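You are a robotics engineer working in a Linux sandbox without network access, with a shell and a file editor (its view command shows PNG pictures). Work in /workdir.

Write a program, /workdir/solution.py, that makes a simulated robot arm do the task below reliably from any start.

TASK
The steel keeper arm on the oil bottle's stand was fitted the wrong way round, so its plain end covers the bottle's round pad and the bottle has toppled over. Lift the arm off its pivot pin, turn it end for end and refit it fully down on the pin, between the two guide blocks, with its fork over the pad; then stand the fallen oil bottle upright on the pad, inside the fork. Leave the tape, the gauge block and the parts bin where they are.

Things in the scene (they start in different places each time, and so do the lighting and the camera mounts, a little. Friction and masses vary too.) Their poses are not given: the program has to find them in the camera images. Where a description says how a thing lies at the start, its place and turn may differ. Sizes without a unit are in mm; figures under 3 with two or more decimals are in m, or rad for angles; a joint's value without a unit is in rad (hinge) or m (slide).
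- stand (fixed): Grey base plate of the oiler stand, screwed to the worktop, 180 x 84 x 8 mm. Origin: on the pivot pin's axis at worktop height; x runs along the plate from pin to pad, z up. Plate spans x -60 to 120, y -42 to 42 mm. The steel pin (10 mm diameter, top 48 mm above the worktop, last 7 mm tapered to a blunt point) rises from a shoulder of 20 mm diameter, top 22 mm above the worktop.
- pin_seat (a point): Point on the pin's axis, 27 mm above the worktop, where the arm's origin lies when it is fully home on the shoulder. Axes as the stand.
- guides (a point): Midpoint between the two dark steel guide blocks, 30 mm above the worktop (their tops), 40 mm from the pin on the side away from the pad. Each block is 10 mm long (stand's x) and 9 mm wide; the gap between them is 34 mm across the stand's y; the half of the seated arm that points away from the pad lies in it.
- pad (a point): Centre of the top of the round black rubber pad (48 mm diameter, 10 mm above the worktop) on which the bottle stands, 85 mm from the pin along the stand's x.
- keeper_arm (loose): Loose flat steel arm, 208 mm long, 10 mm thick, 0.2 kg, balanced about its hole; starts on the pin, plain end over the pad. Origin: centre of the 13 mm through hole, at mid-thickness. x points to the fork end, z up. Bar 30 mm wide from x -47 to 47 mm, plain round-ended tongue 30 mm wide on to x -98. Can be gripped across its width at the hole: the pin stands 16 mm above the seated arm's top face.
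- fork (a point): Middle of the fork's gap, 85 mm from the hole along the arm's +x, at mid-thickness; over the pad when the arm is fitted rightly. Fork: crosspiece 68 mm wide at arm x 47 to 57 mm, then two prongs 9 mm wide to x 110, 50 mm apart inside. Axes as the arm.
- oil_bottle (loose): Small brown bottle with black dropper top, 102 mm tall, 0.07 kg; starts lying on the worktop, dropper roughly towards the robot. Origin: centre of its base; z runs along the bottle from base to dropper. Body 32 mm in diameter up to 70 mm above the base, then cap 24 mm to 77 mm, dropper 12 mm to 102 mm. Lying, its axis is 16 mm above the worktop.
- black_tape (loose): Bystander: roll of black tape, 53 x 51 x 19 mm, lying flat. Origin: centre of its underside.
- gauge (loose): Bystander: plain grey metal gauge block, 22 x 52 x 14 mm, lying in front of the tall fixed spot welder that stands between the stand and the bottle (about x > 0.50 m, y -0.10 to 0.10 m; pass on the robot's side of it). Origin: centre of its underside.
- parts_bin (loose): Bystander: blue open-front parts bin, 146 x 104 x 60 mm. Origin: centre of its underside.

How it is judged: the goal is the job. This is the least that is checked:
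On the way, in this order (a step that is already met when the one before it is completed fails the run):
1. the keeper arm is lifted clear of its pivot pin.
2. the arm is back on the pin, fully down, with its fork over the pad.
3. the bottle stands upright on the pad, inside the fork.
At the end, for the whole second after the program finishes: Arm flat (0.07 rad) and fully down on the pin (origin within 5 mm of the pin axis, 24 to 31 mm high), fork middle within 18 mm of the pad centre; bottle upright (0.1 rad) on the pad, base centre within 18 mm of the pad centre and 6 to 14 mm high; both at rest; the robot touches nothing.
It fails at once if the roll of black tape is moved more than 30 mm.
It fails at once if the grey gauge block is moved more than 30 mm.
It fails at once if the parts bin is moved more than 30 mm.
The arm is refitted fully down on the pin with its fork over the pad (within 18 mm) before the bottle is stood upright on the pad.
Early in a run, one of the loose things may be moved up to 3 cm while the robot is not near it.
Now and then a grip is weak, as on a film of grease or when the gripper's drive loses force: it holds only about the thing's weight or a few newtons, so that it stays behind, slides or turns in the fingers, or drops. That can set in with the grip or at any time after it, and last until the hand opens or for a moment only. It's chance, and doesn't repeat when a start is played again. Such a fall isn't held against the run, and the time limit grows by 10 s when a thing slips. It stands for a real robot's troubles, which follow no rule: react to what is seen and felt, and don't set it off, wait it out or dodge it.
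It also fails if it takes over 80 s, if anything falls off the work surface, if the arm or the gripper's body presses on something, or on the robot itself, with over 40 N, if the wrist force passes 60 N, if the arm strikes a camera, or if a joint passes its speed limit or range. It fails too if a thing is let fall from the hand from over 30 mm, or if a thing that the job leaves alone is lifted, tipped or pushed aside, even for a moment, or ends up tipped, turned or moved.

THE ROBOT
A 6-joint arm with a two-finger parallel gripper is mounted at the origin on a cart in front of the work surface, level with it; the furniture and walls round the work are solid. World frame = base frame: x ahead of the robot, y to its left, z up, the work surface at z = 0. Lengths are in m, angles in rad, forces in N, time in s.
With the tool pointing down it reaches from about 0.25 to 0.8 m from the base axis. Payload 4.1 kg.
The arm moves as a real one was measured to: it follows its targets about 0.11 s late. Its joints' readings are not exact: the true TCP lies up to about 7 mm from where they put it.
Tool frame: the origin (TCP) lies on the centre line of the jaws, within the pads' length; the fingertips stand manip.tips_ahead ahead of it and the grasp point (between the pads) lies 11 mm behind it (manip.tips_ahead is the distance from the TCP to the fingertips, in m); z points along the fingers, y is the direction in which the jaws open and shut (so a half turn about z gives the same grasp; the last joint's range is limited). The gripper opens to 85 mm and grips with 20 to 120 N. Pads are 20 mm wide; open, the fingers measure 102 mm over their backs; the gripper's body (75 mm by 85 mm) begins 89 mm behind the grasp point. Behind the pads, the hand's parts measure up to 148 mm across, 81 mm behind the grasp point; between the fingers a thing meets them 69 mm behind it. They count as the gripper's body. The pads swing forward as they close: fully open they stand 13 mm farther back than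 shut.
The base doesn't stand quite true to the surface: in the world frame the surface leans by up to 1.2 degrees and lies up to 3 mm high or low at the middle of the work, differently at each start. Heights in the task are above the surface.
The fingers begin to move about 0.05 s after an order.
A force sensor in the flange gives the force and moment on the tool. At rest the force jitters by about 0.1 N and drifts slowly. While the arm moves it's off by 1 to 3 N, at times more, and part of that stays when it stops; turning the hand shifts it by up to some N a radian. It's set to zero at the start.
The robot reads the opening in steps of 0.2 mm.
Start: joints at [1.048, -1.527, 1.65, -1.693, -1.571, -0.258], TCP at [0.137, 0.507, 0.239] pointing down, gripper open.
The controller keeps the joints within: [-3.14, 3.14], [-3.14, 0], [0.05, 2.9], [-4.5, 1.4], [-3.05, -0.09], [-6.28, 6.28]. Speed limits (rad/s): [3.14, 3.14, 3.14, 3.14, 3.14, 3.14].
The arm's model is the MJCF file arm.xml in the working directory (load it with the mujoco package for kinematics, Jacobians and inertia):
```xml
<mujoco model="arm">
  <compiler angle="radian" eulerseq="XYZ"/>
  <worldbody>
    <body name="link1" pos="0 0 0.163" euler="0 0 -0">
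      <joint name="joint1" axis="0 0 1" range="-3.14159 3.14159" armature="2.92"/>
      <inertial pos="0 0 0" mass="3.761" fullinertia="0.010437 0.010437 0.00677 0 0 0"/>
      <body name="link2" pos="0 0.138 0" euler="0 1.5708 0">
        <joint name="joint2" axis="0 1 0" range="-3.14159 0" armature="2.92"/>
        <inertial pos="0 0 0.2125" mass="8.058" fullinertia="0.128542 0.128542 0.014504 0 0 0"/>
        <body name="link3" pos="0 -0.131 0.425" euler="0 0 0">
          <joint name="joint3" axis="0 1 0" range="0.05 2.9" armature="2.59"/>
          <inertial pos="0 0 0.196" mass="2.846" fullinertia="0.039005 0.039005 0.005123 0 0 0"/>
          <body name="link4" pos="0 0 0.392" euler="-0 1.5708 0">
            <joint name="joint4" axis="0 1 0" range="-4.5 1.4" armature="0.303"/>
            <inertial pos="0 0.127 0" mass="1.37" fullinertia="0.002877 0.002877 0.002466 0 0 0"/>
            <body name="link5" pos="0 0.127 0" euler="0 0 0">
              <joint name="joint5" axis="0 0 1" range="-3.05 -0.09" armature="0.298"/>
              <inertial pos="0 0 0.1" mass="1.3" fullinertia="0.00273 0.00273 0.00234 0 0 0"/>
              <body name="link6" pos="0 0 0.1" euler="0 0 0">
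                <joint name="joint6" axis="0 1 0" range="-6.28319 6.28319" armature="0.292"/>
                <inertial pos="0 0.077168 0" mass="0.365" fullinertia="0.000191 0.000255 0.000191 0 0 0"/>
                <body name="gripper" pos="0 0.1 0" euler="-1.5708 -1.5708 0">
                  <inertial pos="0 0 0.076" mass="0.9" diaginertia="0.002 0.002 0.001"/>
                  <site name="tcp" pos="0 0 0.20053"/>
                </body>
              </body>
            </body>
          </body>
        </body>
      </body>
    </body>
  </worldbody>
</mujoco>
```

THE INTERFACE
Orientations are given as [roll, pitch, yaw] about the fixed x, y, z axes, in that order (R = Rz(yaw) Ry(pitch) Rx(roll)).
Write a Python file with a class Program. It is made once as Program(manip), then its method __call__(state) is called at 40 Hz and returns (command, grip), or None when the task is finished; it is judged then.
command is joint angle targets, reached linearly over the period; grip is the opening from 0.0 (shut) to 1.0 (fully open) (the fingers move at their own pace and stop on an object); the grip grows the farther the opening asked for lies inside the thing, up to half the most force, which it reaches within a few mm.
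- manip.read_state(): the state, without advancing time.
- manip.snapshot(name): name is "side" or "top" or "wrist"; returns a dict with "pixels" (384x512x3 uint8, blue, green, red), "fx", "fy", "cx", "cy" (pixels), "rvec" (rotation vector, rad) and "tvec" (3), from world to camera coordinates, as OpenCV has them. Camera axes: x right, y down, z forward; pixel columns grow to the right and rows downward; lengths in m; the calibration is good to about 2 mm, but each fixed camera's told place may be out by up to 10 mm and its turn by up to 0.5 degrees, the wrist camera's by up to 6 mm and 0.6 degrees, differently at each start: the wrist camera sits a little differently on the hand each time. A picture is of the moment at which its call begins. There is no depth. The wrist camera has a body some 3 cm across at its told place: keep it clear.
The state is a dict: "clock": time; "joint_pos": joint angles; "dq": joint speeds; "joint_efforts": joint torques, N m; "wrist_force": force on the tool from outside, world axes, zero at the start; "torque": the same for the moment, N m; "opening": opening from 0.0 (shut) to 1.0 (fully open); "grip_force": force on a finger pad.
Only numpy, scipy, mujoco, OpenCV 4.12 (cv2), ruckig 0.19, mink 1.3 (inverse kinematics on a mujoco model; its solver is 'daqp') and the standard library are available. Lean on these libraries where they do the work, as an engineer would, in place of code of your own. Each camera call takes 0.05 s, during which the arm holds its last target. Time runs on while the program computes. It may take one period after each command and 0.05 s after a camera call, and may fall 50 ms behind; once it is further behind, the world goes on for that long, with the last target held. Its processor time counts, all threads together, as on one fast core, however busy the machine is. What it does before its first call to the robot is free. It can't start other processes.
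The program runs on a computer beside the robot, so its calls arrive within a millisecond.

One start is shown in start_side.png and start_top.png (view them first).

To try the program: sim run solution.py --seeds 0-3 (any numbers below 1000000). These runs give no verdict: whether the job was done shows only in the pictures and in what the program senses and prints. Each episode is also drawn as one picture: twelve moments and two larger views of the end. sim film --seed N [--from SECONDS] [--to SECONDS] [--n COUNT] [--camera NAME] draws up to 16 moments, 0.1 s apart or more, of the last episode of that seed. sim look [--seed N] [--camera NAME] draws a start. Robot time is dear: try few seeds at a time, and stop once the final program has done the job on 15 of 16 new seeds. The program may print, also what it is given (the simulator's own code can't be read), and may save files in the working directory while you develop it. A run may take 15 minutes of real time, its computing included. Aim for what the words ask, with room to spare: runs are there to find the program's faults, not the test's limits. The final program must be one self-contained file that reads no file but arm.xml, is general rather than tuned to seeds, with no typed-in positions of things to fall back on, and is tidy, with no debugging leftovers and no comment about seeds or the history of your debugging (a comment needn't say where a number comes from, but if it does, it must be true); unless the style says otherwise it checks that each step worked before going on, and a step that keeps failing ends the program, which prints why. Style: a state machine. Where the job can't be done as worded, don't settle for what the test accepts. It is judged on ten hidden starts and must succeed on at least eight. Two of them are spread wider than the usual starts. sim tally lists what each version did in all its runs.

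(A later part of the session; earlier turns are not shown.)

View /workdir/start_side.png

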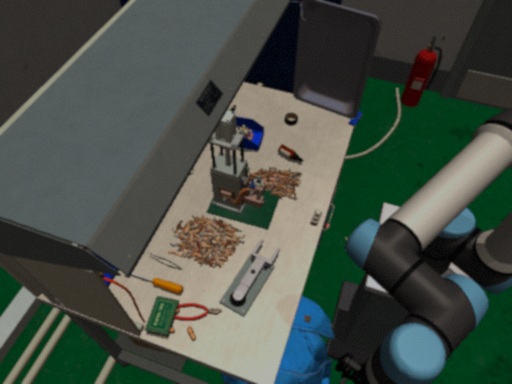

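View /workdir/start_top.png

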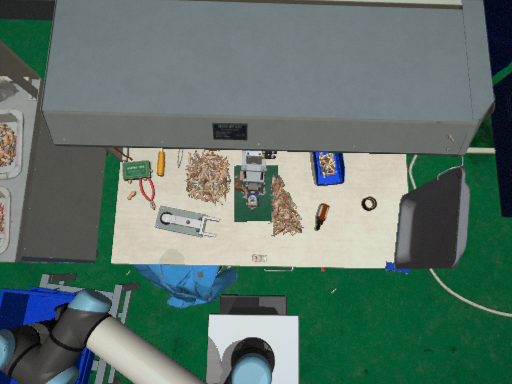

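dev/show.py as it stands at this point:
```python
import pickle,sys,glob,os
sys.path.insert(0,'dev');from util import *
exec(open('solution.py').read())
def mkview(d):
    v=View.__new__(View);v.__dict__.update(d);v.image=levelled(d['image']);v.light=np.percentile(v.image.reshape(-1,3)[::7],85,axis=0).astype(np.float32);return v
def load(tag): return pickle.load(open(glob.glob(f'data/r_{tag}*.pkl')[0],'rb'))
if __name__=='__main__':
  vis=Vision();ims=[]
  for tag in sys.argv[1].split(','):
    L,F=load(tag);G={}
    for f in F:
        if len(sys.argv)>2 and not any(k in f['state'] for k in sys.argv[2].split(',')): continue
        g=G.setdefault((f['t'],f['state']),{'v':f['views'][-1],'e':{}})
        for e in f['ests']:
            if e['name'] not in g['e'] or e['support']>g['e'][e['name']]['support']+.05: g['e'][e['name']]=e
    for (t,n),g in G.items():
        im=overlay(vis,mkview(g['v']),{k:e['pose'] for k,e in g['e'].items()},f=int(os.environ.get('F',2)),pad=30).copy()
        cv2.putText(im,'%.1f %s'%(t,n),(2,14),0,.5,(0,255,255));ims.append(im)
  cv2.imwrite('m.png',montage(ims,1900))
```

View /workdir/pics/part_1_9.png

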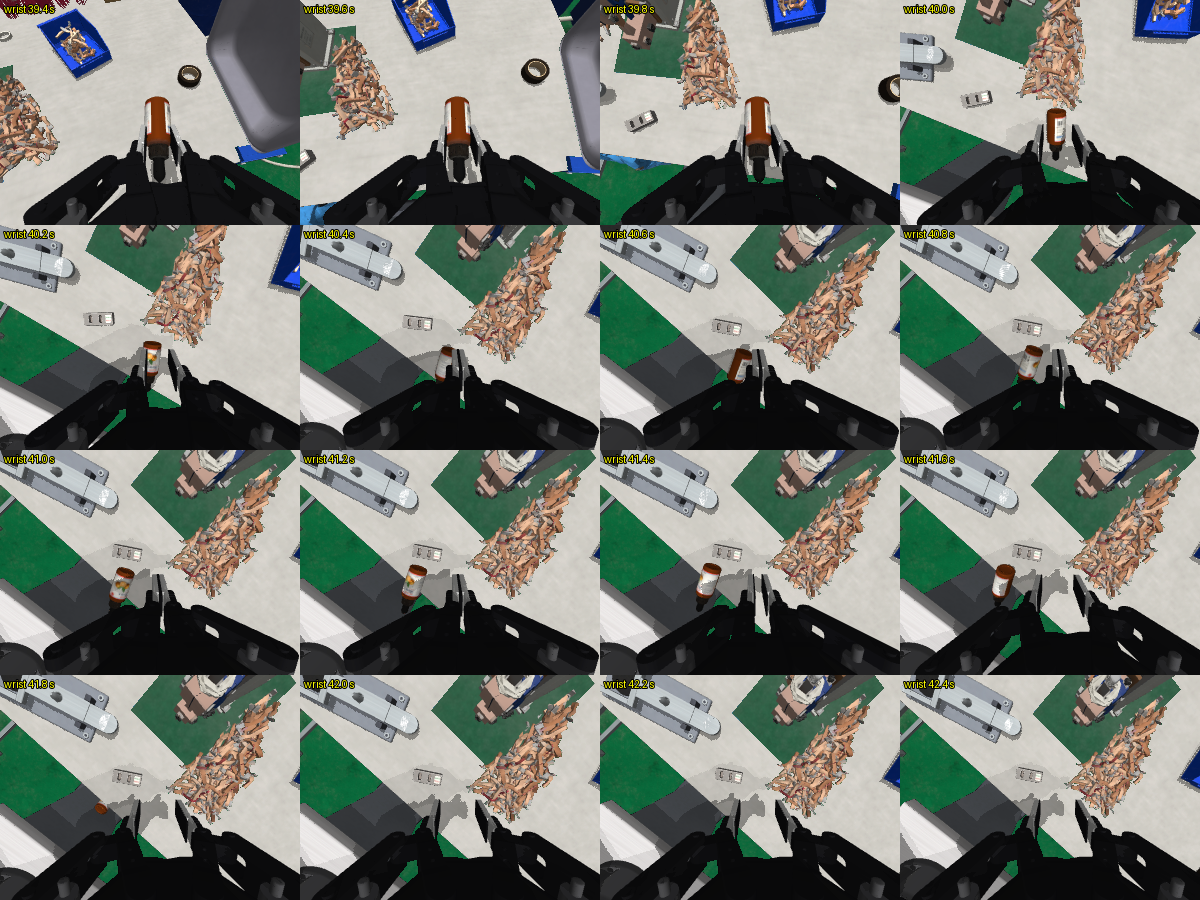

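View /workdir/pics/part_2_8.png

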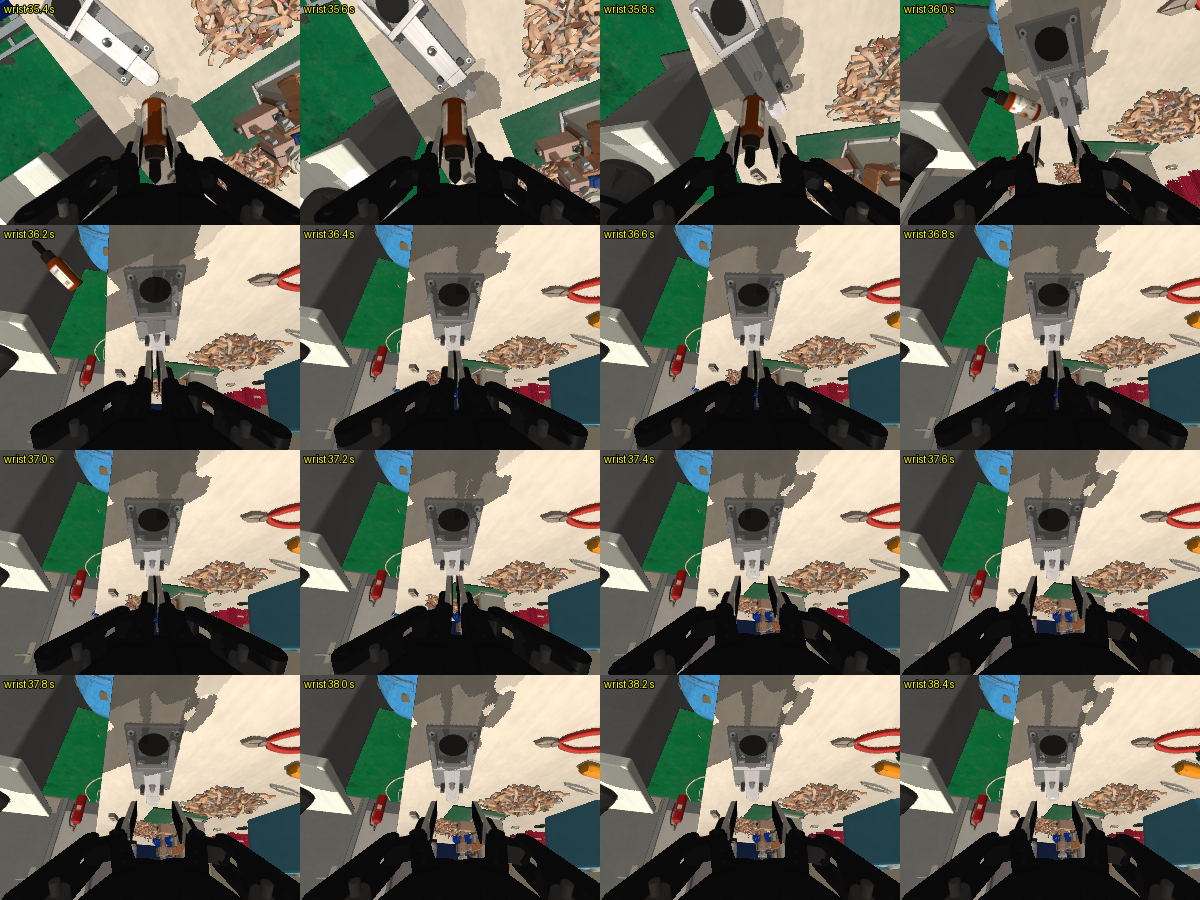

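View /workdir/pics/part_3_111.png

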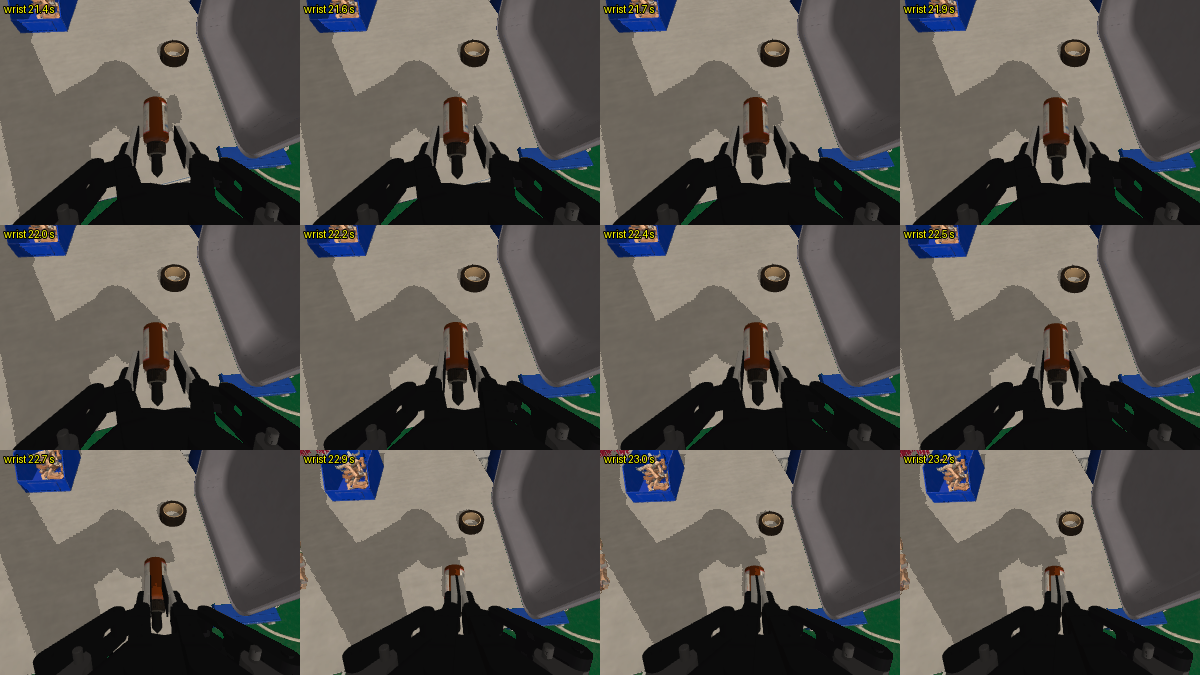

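```bash
cd /workdir; cat > dev/t10.py <<'E'
import sys;sys.path.insert(0,'dev')
from show import *
np.set_printoptions(precision=1,suppress=True,linewidth=170)
vis=Vision();vis.mount=np.eye(4)
for p in sorted(glob.glob('data/r_*'))[3:]:
    L,F=pickle.load(open(p,'rb'));seen=set()
    for f in F:
        if f['state']=='lift_bottle' and f['t'] not in seen:
            seen.add(f['t']);V=[mkview(v) for v in f['views']]
            E=Estimate('bottle',f['pri'][0],spread(.01,(.02,.01,1e-3)))
            for i in range(3):vis.fit(V,[E],{})
            print(p[7:19],'z %.3f gap %.1f'%(f['pri'][0][2,3]-.06,V[0].gap*1e3),offset(f['pri'][0],E.pose)[:3]*1e3,round(E.support,2))
# pile height by plane sweep
def sweep(V,xs,ys):
    X,Y=np.meshgrid(xs,ys);C=[];zs=np.arange(-.01,.07,.002)
    for z in zs:
        I=[cv2.remap(v.image.mean(2),v.project(np.dstack([X,Y,X*0+z])).astype(np.float32),None,1) for v in V]
        I=[i-cv2.blur(i,(15,15)) for i in I];b=lambda a:cv2.blur(a,(15,15))
        C.append(b(I[0]*I[1])/np.sqrt(b(I[0]**2)*b(I[1]**2)+1e-6))
    C=np.array(C);Z=zs[C.argmax(0)];ok=C.max(0)>.8;return np.percentile(Z[ok],[10,50,90,99])*1e3,ok.mean()
L,F=load('2256237_2157');V=[mkview(v) for v in F[0]['views']];print('left',sweep([V[0],V[2]],np.arange(.56,.66,.001),np.arange(.14,.27,.001)))
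for tag in('2256237_2157','2263143_2332','2247875_1363'):
  L,F=load(tag);f=[f for f in F if f['state']=='grip_bottle' and len(f['views'])==2][0];V=[mkview(v) for v in f['views']]
  try:print('right',sweep(V,np.arange(.45,.64,.001),np.arange(-.14,-.06,.001)))
  except Exception as e:print(e)
E
python dev/t10.py
```

```text
2250692_1516 z 0.025 gap 31.1 [ 2.4 -0.2 -1.6] 0.97
2250692_1517 z 0.014 gap 27.2 [-0.3  0.   0. ] 0.97
2250694_1519 z 0.017 gap 27.8 [-4.2 -0.  -0.3] 1.0
2250695_1521 z 0.017 gap 27.4 [-2.5  0.1  0.6] 0.87
2256237_2157 z 0.023 gap 27.0 [ 0.4 -0.3 -1.1] 0.95
2256811_2179 z 0.016 gap 27.6 [-1.7  0.2  0.7] 0.97
2262101_2303 z 0.026 gap 27.0 [-1.6 -1.  -1.1] 0.97
2262101_2303 z 0.021 gap 27.2 [ 0.4 -0.3 -1. ] 1.0
2263143_2332 z 0.017 gap 27.6 [-3.5 -0.4  1.2] 0.95
2264156_2353 z 0.022 gap 27.6 [-2.1 -0.4  1. ] 0.97
left (array([ 6., 16., 34., 38.]), np.float64(0.13453846153846155))
right (array([ 6.6, 22. , 32. , 66. ]), np.float64(0.04574398960363873))
right (array([ 4., 48., 58., 58.]), np.float64(0.05263157894736842))
right (array([16., 40., 52., 56.]), np.float64(0.18551007147498375))
```

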